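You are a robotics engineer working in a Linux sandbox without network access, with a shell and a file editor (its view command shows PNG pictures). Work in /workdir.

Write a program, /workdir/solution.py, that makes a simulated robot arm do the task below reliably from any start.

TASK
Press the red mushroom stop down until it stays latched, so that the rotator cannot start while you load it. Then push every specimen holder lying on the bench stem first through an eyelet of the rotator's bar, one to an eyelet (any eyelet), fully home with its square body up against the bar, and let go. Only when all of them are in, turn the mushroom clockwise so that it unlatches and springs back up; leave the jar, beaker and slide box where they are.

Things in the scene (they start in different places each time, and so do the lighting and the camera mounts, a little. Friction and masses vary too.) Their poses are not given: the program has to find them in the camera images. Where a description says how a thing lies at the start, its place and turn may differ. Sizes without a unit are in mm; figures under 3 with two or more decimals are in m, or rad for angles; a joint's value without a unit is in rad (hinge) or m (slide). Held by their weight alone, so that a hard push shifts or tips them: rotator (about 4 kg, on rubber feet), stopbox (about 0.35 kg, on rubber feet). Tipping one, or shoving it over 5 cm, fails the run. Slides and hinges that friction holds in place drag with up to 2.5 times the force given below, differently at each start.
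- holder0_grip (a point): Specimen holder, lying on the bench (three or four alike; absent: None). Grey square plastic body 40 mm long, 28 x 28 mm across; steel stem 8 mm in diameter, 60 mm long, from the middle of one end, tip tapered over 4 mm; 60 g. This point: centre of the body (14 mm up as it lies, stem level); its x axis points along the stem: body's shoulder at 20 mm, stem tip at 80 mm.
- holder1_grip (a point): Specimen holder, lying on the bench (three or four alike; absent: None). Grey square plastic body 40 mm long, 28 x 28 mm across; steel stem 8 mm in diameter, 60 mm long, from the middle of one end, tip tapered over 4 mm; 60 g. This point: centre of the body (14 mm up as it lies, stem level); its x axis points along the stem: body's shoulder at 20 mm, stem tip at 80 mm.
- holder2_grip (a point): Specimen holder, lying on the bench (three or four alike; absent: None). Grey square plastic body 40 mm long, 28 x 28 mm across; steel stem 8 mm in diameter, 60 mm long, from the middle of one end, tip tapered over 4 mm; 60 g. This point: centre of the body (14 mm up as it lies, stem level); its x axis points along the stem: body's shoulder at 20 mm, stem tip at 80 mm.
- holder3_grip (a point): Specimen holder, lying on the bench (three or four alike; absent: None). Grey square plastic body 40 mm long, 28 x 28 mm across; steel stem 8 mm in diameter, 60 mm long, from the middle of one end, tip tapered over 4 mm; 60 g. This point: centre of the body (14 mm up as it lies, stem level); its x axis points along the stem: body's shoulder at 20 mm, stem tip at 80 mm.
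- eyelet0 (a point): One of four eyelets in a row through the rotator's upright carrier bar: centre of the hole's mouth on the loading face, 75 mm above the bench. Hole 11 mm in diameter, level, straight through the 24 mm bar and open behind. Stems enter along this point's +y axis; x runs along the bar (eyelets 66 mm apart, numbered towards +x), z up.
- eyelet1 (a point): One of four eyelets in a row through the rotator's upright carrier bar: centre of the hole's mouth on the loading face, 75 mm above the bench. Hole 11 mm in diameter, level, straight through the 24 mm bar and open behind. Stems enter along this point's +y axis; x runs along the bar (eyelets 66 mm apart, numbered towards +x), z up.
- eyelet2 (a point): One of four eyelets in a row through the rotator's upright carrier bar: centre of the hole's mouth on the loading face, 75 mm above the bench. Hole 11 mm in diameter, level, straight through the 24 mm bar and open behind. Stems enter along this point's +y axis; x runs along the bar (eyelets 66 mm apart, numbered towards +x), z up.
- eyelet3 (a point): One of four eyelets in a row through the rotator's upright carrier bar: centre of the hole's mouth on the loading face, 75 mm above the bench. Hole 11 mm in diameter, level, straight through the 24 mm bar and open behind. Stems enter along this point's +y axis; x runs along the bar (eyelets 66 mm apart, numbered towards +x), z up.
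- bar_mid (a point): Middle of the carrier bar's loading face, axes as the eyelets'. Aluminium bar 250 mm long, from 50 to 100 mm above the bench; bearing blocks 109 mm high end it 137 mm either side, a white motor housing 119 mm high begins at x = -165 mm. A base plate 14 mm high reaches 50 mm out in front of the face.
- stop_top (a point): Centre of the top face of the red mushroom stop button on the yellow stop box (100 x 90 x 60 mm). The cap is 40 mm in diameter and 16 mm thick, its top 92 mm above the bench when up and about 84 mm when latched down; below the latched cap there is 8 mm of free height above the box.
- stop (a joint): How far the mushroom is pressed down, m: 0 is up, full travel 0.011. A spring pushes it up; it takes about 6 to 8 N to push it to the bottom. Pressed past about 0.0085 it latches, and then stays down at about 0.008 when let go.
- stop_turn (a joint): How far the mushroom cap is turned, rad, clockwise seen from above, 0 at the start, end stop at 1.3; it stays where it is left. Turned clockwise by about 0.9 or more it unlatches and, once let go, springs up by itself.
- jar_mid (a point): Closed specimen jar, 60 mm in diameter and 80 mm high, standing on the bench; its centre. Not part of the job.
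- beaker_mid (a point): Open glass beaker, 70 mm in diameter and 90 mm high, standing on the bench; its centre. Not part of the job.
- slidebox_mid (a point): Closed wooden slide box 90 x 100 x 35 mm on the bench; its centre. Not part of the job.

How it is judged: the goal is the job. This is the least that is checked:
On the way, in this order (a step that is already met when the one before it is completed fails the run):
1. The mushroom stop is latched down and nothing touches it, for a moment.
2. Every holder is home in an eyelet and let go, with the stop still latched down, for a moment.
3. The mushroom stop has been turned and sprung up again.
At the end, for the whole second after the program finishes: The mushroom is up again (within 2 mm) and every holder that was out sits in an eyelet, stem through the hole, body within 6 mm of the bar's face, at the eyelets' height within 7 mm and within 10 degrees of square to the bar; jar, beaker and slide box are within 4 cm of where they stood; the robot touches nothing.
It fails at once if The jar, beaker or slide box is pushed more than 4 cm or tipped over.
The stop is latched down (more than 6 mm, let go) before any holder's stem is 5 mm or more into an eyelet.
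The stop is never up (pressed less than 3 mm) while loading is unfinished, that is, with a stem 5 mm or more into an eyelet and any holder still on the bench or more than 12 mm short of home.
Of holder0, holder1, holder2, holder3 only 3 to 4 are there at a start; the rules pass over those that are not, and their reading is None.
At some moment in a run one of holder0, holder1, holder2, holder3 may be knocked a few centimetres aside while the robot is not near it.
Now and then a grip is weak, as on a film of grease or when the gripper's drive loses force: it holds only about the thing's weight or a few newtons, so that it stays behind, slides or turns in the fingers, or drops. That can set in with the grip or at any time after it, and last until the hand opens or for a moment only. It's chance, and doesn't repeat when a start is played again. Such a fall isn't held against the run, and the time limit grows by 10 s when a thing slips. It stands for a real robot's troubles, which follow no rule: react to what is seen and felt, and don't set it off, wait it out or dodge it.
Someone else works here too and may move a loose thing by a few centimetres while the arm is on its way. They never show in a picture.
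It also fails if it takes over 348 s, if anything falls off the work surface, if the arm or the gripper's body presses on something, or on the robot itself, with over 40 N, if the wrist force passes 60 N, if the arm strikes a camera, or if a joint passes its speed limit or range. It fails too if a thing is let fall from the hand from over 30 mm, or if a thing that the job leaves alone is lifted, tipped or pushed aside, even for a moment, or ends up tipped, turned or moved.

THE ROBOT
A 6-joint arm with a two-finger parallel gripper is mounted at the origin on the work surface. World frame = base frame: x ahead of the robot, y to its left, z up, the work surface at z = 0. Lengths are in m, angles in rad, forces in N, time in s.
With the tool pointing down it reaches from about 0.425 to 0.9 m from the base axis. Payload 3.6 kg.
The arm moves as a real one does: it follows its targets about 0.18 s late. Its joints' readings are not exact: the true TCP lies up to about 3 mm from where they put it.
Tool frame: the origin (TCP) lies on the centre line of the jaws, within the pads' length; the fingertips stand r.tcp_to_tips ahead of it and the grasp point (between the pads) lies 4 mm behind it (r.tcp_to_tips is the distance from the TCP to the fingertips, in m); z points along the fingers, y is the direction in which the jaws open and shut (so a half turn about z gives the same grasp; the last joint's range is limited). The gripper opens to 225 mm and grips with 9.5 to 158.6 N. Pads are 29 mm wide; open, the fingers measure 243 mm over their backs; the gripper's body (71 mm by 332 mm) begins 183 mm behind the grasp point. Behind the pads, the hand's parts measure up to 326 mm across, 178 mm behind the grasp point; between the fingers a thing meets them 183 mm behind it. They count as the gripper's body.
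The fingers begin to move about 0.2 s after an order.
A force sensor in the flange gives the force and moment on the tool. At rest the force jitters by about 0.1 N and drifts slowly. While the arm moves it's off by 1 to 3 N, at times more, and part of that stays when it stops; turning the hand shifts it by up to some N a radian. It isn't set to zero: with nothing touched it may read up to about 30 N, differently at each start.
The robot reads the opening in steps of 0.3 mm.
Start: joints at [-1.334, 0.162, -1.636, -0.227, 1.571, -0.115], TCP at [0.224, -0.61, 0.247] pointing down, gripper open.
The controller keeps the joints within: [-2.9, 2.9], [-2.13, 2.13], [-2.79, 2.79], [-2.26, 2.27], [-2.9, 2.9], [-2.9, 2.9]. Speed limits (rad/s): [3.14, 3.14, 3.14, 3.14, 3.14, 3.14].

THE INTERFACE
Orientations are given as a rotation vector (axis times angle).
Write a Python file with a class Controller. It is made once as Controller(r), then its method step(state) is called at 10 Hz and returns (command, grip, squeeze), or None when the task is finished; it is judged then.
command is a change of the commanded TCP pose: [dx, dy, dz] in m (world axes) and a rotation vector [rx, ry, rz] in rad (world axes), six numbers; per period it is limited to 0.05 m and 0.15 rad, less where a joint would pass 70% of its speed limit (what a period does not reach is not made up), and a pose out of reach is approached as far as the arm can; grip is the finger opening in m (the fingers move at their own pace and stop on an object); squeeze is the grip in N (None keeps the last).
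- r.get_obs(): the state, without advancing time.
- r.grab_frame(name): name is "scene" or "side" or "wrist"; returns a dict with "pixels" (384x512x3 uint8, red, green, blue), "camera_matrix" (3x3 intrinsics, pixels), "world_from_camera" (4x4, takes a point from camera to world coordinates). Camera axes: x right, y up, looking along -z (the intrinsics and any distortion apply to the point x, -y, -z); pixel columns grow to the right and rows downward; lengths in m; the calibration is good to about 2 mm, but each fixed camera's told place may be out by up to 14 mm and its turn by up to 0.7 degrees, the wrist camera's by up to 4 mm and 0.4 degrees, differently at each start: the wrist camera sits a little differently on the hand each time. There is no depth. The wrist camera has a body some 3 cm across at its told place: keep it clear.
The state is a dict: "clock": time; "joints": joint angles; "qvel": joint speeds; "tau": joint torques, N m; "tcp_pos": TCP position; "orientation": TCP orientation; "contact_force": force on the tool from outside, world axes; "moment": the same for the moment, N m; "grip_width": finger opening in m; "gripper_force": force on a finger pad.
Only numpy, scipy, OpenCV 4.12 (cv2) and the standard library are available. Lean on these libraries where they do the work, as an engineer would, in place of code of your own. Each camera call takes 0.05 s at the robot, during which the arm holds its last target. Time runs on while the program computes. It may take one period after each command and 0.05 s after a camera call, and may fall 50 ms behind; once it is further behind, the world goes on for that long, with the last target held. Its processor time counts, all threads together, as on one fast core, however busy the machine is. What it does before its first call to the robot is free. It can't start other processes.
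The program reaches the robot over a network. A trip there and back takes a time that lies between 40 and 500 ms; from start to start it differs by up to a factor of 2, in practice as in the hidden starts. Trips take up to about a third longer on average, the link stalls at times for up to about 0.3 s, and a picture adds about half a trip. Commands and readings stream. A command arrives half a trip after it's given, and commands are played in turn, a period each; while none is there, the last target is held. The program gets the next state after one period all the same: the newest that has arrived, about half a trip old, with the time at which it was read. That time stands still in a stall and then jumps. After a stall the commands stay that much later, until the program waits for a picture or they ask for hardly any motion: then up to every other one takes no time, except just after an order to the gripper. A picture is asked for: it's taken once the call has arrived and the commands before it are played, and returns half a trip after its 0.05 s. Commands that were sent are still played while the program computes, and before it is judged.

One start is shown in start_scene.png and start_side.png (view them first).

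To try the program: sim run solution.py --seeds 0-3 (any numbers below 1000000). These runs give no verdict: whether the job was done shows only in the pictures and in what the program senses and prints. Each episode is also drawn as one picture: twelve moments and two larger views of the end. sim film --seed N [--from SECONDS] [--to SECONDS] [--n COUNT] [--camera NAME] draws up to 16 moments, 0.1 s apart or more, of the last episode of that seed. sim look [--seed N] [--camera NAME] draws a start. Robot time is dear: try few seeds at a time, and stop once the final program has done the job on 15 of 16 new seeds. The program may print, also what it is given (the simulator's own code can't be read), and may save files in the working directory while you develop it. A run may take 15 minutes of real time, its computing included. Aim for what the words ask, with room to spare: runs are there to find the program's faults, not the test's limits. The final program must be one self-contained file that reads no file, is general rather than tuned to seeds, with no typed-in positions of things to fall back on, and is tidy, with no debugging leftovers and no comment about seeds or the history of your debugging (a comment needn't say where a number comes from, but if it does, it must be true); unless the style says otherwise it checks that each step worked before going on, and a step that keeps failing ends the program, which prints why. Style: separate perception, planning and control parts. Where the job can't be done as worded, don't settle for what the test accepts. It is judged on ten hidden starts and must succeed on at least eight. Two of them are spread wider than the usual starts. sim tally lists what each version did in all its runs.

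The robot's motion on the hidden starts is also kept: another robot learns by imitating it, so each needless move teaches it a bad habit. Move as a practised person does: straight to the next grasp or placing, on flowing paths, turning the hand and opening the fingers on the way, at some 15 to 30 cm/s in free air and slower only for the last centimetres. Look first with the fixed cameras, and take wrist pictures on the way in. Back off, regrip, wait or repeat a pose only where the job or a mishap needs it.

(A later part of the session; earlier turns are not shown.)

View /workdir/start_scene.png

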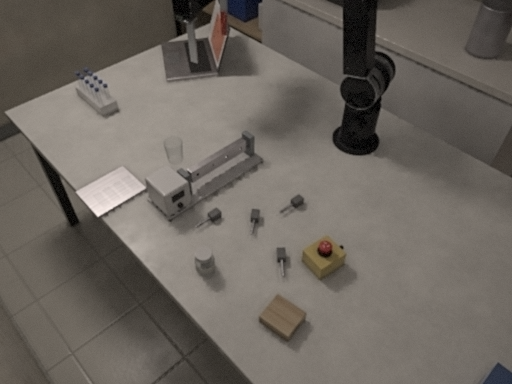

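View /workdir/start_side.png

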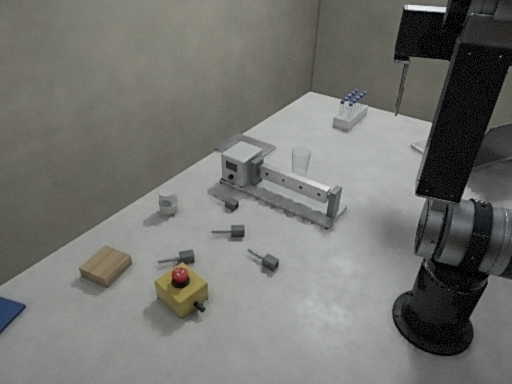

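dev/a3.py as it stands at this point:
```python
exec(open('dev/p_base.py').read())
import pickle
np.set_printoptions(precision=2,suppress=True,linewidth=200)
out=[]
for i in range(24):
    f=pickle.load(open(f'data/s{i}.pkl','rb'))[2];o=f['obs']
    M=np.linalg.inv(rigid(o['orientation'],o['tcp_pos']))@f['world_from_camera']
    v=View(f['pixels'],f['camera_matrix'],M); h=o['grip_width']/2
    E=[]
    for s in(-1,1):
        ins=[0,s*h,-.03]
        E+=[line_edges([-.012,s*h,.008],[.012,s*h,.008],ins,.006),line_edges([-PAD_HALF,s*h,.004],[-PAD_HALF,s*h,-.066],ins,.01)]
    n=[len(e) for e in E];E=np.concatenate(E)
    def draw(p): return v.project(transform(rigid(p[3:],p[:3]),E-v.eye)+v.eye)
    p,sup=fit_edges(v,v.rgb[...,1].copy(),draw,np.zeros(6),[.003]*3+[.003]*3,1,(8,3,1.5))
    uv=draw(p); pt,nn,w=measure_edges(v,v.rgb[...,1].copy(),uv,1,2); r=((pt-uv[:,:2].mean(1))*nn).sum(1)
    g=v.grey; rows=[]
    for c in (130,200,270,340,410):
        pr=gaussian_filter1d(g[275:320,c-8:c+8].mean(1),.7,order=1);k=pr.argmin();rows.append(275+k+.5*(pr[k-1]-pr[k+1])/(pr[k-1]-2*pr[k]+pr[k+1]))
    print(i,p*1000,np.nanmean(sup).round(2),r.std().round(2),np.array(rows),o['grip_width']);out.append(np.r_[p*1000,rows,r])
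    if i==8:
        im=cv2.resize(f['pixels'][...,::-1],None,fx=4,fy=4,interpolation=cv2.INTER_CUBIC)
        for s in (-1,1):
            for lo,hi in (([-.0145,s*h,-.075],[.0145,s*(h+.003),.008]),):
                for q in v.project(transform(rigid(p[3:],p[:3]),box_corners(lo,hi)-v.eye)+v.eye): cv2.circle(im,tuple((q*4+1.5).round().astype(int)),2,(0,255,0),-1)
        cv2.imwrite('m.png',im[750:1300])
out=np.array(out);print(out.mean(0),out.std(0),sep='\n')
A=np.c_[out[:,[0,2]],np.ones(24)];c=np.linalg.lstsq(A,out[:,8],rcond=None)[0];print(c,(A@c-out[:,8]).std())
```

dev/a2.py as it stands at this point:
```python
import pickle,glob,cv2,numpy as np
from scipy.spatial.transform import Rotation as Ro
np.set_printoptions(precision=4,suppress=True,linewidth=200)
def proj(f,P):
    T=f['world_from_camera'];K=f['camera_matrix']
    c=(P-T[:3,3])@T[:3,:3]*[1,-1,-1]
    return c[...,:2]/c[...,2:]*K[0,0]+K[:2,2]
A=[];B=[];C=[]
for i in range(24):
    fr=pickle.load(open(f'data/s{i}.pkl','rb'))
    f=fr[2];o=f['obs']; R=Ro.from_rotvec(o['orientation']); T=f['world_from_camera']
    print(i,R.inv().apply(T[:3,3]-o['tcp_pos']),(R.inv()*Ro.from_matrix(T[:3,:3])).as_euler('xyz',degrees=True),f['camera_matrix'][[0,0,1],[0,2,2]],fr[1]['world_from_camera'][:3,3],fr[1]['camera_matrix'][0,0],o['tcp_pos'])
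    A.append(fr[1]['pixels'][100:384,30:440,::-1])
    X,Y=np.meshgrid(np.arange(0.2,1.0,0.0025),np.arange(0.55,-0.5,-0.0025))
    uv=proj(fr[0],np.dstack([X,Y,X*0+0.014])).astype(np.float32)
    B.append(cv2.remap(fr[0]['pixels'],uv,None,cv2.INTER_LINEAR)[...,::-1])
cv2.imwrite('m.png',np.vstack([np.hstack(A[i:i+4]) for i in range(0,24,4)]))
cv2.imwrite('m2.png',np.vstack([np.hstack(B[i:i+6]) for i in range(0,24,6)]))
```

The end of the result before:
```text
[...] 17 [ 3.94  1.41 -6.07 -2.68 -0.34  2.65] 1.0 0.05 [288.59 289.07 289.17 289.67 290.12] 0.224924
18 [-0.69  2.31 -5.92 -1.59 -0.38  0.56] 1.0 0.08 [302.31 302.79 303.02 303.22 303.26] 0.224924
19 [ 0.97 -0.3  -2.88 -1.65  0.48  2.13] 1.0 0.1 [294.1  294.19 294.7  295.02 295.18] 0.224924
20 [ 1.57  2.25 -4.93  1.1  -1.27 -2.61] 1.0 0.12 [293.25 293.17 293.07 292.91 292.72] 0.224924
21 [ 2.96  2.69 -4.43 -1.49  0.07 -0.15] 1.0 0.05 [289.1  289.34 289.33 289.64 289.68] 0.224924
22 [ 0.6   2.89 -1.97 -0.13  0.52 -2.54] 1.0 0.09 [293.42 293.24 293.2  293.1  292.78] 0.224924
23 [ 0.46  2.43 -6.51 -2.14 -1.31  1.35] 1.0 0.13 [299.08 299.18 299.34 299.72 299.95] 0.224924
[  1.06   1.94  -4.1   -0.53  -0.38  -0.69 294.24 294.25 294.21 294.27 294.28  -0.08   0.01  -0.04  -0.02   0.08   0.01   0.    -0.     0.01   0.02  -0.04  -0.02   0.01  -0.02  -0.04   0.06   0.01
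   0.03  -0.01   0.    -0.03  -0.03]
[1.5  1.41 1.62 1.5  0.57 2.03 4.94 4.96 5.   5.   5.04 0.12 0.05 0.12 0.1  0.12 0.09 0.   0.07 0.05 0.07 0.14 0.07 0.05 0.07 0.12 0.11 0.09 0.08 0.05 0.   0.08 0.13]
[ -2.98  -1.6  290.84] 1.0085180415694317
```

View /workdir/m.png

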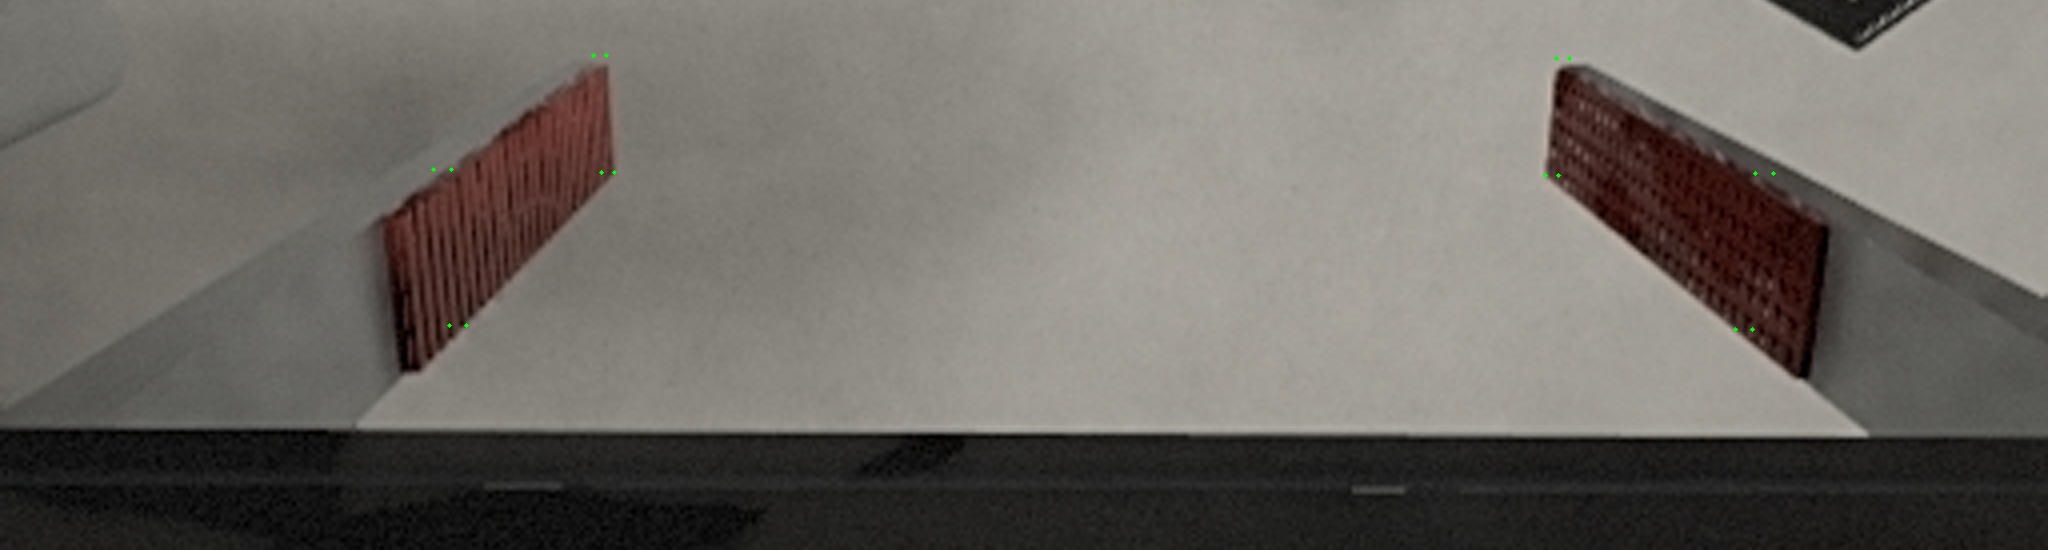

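```bash
cd /workdir; cat > dev/util.py <<'E'
import pickle,glob,time
np.set_printoptions(precision=2,suppress=True,linewidth=220)
def big(v,k=3): return cv2.resize(v.rgb[...,::-1].astype(np.uint8),None,fx=k,fy=k,interpolation=cv2.INTER_CUBIC)
def paint(im,uv,k=3,col=(0,255,0)):
    for a,b,_ in uv:
        a,b=a+(b-a)*.2,b-(b-a)*.2
        cv2.line(im,tuple(((a*k+(k-1)/2)*16).round().astype(int)),tuple(((b*k+(k-1)/2)*16).round().astype(int)),col,1,cv2.LINE_AA,4)
def V(f): return View(f['pixels'],f['camera_matrix'],f['world_from_camera'])
def grid(ims,n):
    ims=list(ims)
    while len(ims)%n: ims.append(ims[0]*0)
    return np.vstack([np.hstack(ims[i:i+n]) for i in range(0,len(ims),n)])
E
cat > dev/a4.py <<'E'
exec(open('dev/p_base.py').read());exec(open('dev/util.py').read())
fr,log=pickle.load(open(sorted(glob.glob('data/p1*'))[-1],'rb'))
v=V(fr[5]); a=v.on_plane(np.array([132+715/4,121/4]),.075); b=v.on_plane(np.array([132+1150/4,10/4]),.075)
print(a,b,np.linalg.norm(b-a)*1000); d=unit(b-a); pose=np.r_[(a+d*.099)[:2],0,np.arctan2(d[1],d[0])]
B=np.array([[[-125,0,50],[125,24,100]],[[137,-10,14],[157,34,109]],[[-157,-10,14],[-137,34,109]],[[-255,-42,14],[-165,66,119]],[[-265,-50,4],[165,74,14]]])*MM
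ims=[]
for i in (5,6,8,7):
    v=V(fr[i]);im=big(v,2)
    for lo,hi in B:
        for e in box_edges(lo,hi,to_local(pose,v.eye),.012): paint(im,v.project(to_world(pose,e)),2)
    ims.append(im[:620])
cv2.imwrite('m.png',grid(ims,2))
for i in (2,5,6,8,11):
    f=fr[i];o=f['obs']
    M=np.linalg.inv(rigid(fr[2]['obs']['orientation'],fr[2]['obs']['tcp_pos']))@fr[2]['world_from_camera']
    v=View(f['pixels'],f['camera_matrix'],M); h=o['grip_width']/2;r=[]
    for s in(-1,1):
        e=line_edges([-.012,s*h,.008],[.008,s*h,.008],[0,s*(h+.01),0.008],.005)
        pt,n,w=measure_edges(v,v.rgb[...,1].copy(),v.project(e),1,4)
        r.append(np.mean([v.on_plane(q,.008)[1] for q in pt])-s*h)
    print(h*2000,np.array(r)*1000)
E
python3 dev/a4.py
```

View /workdir/m.png

```text
[ 0.53 -0.22  0.08] [ 0.4  -0.25  0.08] 131.24318536537336
224.924 [-1.95  0.98]
60.109 [-0.79  0.  ]
27.977 [-0.97 -0.24]
60.109 [-0.79 -0.18]
60.109 [-0.91  0.  ]
```

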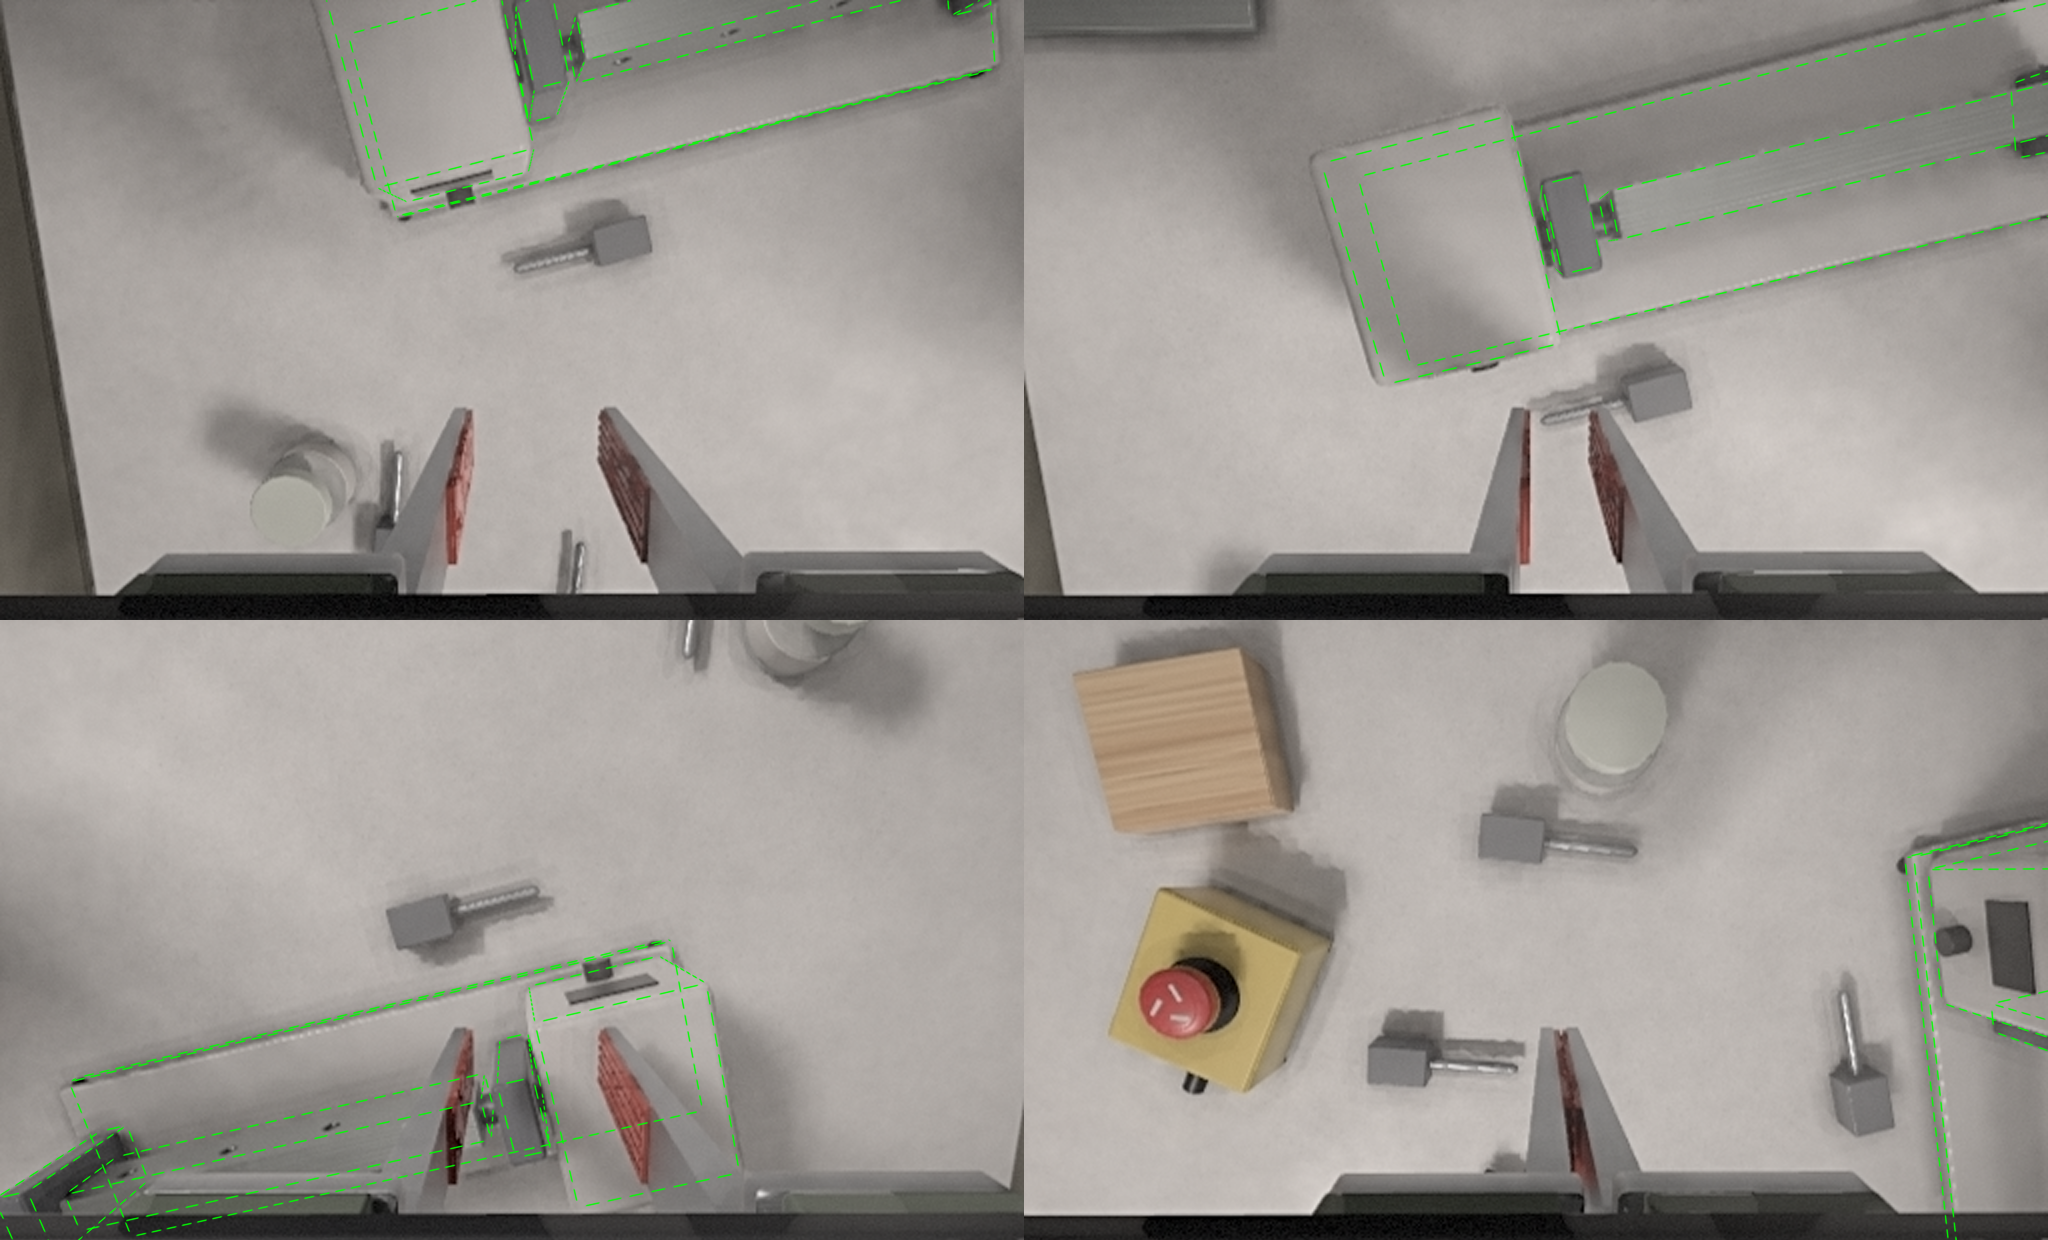

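```bash
cd /workdir; cat > dev/p_models.py <<'E'
def unhidden(edges, eye, boxes):
    """Which pieces can be seen from `eye` past all the boxes."""
    middle = edges[:, :2].mean(axis=1)
    ray = unit(eye - middle) + 1e-9
    crossings = (np.asarray(boxes)[:, :, None] - middle) / ray
    enter, leave = crossings.min(axis=1).max(axis=2), crossings.max(axis=1).min(axis=2)
    return ~np.any(leave > np.maximum(enter, 0) + MM, axis=0)


def assemble(parts, eye, boxes):
    """Join (edges, polarity) parts into one model, without the pieces that are hidden."""
    edges = np.concatenate([part for part, _ in parts])
    polarity = np.concatenate([np.full(len(part), sign) for part, sign in parts])
    keep = unhidden(edges, eye, boxes)
    return edges[keep], polarity[keep]


def holder_model(eye):
    """Edges of a holder about the centre of its body, stem along x."""
    outline, creases = box_edges(-BODY_HALF, BODY_HALF, eye, 6 * MM)
    root, tip = np.array([[BODY_HALF[0] + 3 * MM, 0, 0], [STEM_TIP - 4 * MM, 0, 0]])
    side = STEM_RADIUS * unit(np.cross([1, 0, 0], eye))
    parts = [(outline, 1), (creases, 0)]
    parts += [(line_edges(root + s * side, tip + s * side, root, 6 * MM), 1) for s in (-1, 1)]
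    return assemble(parts, eye, [(-BODY_HALF, BODY_HALF)])


BAR = np.array([[-125, 0, 50], [125, 24, 100]]) * MM
BEARINGS = np.array([[[137, -10, 14], [157, 34, 109]], [[-157, -10, 14], [-137, 34, 109]]]) * MM
HOUSING = np.array([[-259, -44, 14], [-165, 68, 119]]) * MM
PLATE = np.array([[-265, -50, 13], [165, 74, 14]]) * MM


def rotator_model(eye):
    """Edges of the rotator about the point of the bench under the middle of the bar's face."""
    parts = []
    for box, piece, sign in ((BAR, 12 * MM, 0), (BEARINGS[0], 7 * MM, 1), (BEARINGS[1], 7 * MM, 1),
                             (HOUSING, 40 * MM, 0), (PLATE, 40 * MM, 0)):
        outline, creases = box_edges(*box, eye, piece)
        parts += [(outline, sign), (creases, 0)]
    return assemble(parts, eye, [BAR, *BEARINGS, HOUSING])


def search_pose(view, model, guess, span, step, yaws):
    """Try a model on a grid of places and yaws about a guess; returns the best and its score."""
    ticks = np.arange(-round(span / step), round(span / step) + 1) * step
    shifts = np.stack(np.meshgrid(ticks, ticks, [0]), axis=-1).reshape(-1, 3)
    blur = max(0.5, 0.6 * step / view.pixel_size(guess[:3]))
    gradient = cv2.GaussianBlur(view.gradient, (0, 0), blur) * np.hypot(1, blur)
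    size = cv2.magnitude(gradient[..., 0], gradient[..., 1])
    field = cv2.merge([gradient[..., 0] / (size + 0.04), gradient[..., 1] / (size + 0.04), view.clear])
    best, best_score = guess, -np.inf
    for yaw in yaws:
        pose = np.append(guess[:3], yaw)
        edges, polarity = model(to_local(pose, view.eye))
        edges = to_world(pose, edges)
        middle, normal = midpoints_and_normals(view.project(edges))
        centres = edges[:, :2].mean(axis=1)
        motion = np.array([view.project(centres + axis * MM) - middle for axis in np.eye(3)]) / MM
        seen = sample(field, middle + np.tensordot(shifts, motion, 1))
        nx, ny = normal.astype(np.float32).T
        across = seen[..., 0] * nx + seen[..., 1] * ny
        askew = np.abs(seen[..., 0] * ny - seen[..., 1] * nx)
        match = np.where(polarity == 0, np.abs(across), np.maximum(across, -0.2)) - askew
        score = (match * seen[..., 2]).sum(axis=1) / np.maximum(seen[..., 2].sum(axis=1), 0.7 * len(edges))
        if score.max() > best_score:
            best, best_score = pose + np.append(shifts[score.argmax()], 0), score.max()
    return best, best_score


def refine_pose(view, model, guess, spread, reaches=(3, 1.5)):
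    """Fit a model to a fraction of a pixel; returns the pose and each piece's support."""
    edges, polarity = model(to_local(guess, view.eye))
    return fit_edges(view, view.grey, lambda pose: view.project(to_world(pose, edges)),
                     guess, spread, polarity, reaches)


def peaks_of(response, spacing, least):
    """Pixel positions of an image's local maxima, strongest first."""
    highest = cv2.dilate(response, np.ones((spacing, spacing), np.uint8))
    rows, columns = np.nonzero((response == highest) & (response > least))
    return np.column_stack([columns, rows])[np.argsort(-response[rows, columns])].astype(float)


def darkness(view, width):
    """How much darker than their surroundings the things narrower than `width` pixels are."""
    smooth = cv2.GaussianBlur(view.log, (0, 0), 0.7)
    return cv2.morphologyEx(smooth, cv2.MORPH_BLACKHAT, np.ones((width | 1, width | 1), np.uint8))


def in_workspace(point, margin=0.05):
    return point[0] > 0.1 and REACH[0] - margin < np.hypot(*point[:2]) < REACH[1] + margin


def spot_rotator(view):
    """Find the rotator in a fixed view by its row of four dark eyelets; returns pose and score."""
    smooth = cv2.GaussianBlur(view.log, (0, 0), 1.0)
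    xx, xy, yy = (cv2.Sobel(smooth, cv2.CV_32F, 2 - n, n) for n in range(3))
    dots = np.maximum((xx + yy) / 2 - np.hypot((xx - yy) / 2, xy), 0)
    points = [view.on_plane(uv, EYELET_Z) for uv in peaks_of(dots, 5, 0.04)]
    points = np.array([point for point in points if in_workspace(point, 0.1)][:120]).reshape(-1, 3)
    gaps = np.linalg.norm(points[:, None] - points, axis=2)
    guesses = []
    for first, last in ((0, 3), (0, 2), (1, 3)):
        for i, j in np.argwhere(np.abs(gaps / (EYELET_X[last] - EYELET_X[first]) - 1) < 0.07):
            along = unit(points[j] - points[i])
            middle = (points[i] + points[j] - along * (EYELET_X[first] + EYELET_X[last])) / 2
            pose = np.array([*middle[:2], 0, np.arctan2(along[1], along[0])])
            if to_local(pose, view.eye)[1] < 0:
                guesses.append(pose)
    near_dot = np.minimum(cv2.dilate(dots, np.ones((3, 3), np.uint8)), 0.15)
    row = np.array([[x, 0, EYELET_Z] for x in np.linspace(EYELET_X[0], EYELET_X[-1], 7)])

    def dotted(pose):
        values = sample(near_dot, view.project(to_world(pose, row))[None])[0]
        return values[::2].sum() - values[1::2].sum()

    found = [search_pose(view, rotator_model, pose, 6 * MM, 2 * MM, pose[3] + np.linspace(-0.03, 0.03, 5))
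             for pose in sorted(guesses, key=dotted)[-6:]]
    return max(found, key=lambda result: result[1], default=(None, 0.0))


def spot_holders(view, wanted, most=8):
    """Holders lying at places that `wanted` accepts: a list of (pose, score), best first."""
    centre = view.on_plane(view.centre, BODY_HALF[2])
    body = 2 * BODY_HALF[1] / view.pixel_size(centre)
    dark = darkness(view, round(3 * body)) * view.clear
    blobs = cv2.GaussianBlur(dark, (0, 0), 0.3 * body)
    places = [view.on_plane(uv, BODY_HALF[2]) for uv in peaks_of(blobs, round(body) | 1, 0.1)]
    found = []
    for place in [place for place in places if wanted(place)][:most]:
        pose, _ = search_pose(view, holder_model, np.append(place, 0), 18 * MM, 3 * MM,
                              np.arange(0, 2 * np.pi, np.pi / 24))
        found.append(search_pose(view, holder_model, pose, 4 * MM, 1 * MM,
                                 pose[3] + np.linspace(-0.09, 0.09, 7)))
    distinct = []
    for pose, score in sorted(found, key=lambda result: -result[1]):
        if all(np.linalg.norm(pose[:2] - other[:2]) > 27 * MM for other, _ in distinct):
            distinct.append((pose, score))
    return distinct

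E
cat > dev/a5.py <<'E'
for n in('p_base','p_models','util'): exec(open(f'dev/{n}.py').read())
ims=[[],[]]
for i in range(24):
    fr=pickle.load(open(f'data/s{i}.pkl','rb'))
    for c in (0,1):
        v=V(fr[c]);t=time.process_time();p,s=spot_rotator(v);t1=time.process_time()
        def ok(q):
            l=to_local(p,q); return in_workspace(q) and l[1]<-.045
        H=spot_holders(v,ok);t2=time.process_time()
        print(i,c,p*[1000,1000,1,57.3],round(s,2),np.array([s for _,s in H]),round(t1-t,2),round(t2-t1,2))
        im=big(v,2);paint(im,v.project(to_world(p,rotator_model(to_local(p,v.eye))[0])),2)
        for h,s in H: paint(im,v.project(to_world(h,holder_model(to_local(h,v.eye))[0])),2,(0,255,0) if s>.3 else (0,0,255))
        ims[c].append(im[200:680,250:850])
cv2.imwrite('m.png',grid(ims[0][8:20],3));cv2.imwrite('m2.png',grid(ims[1][8:20],3))
E
python3 dev/a5.py
```

View /workdir/m.png

```text
Traceback (most recent call last):
  File "/workdir/dev/a5.py", line 6, in <module>
    v=V(fr[c]);t=time.process_time();p,s=spot_rotator(v);t1=time.process_time()
                                         ~~~~~~~~~~~~^^^
  File "<string>", line 118, in spot_rotator
  File "<string>", line 51, in search_pose
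cv2.error: OpenCV(4.12.0) /io/opencv/modules/core/src/merge.dispatch.cpp:130: error: (-215:Assertion failed) mv[i].size == mv[0].size && mv[i].depth() == depth in function 'merge'
```

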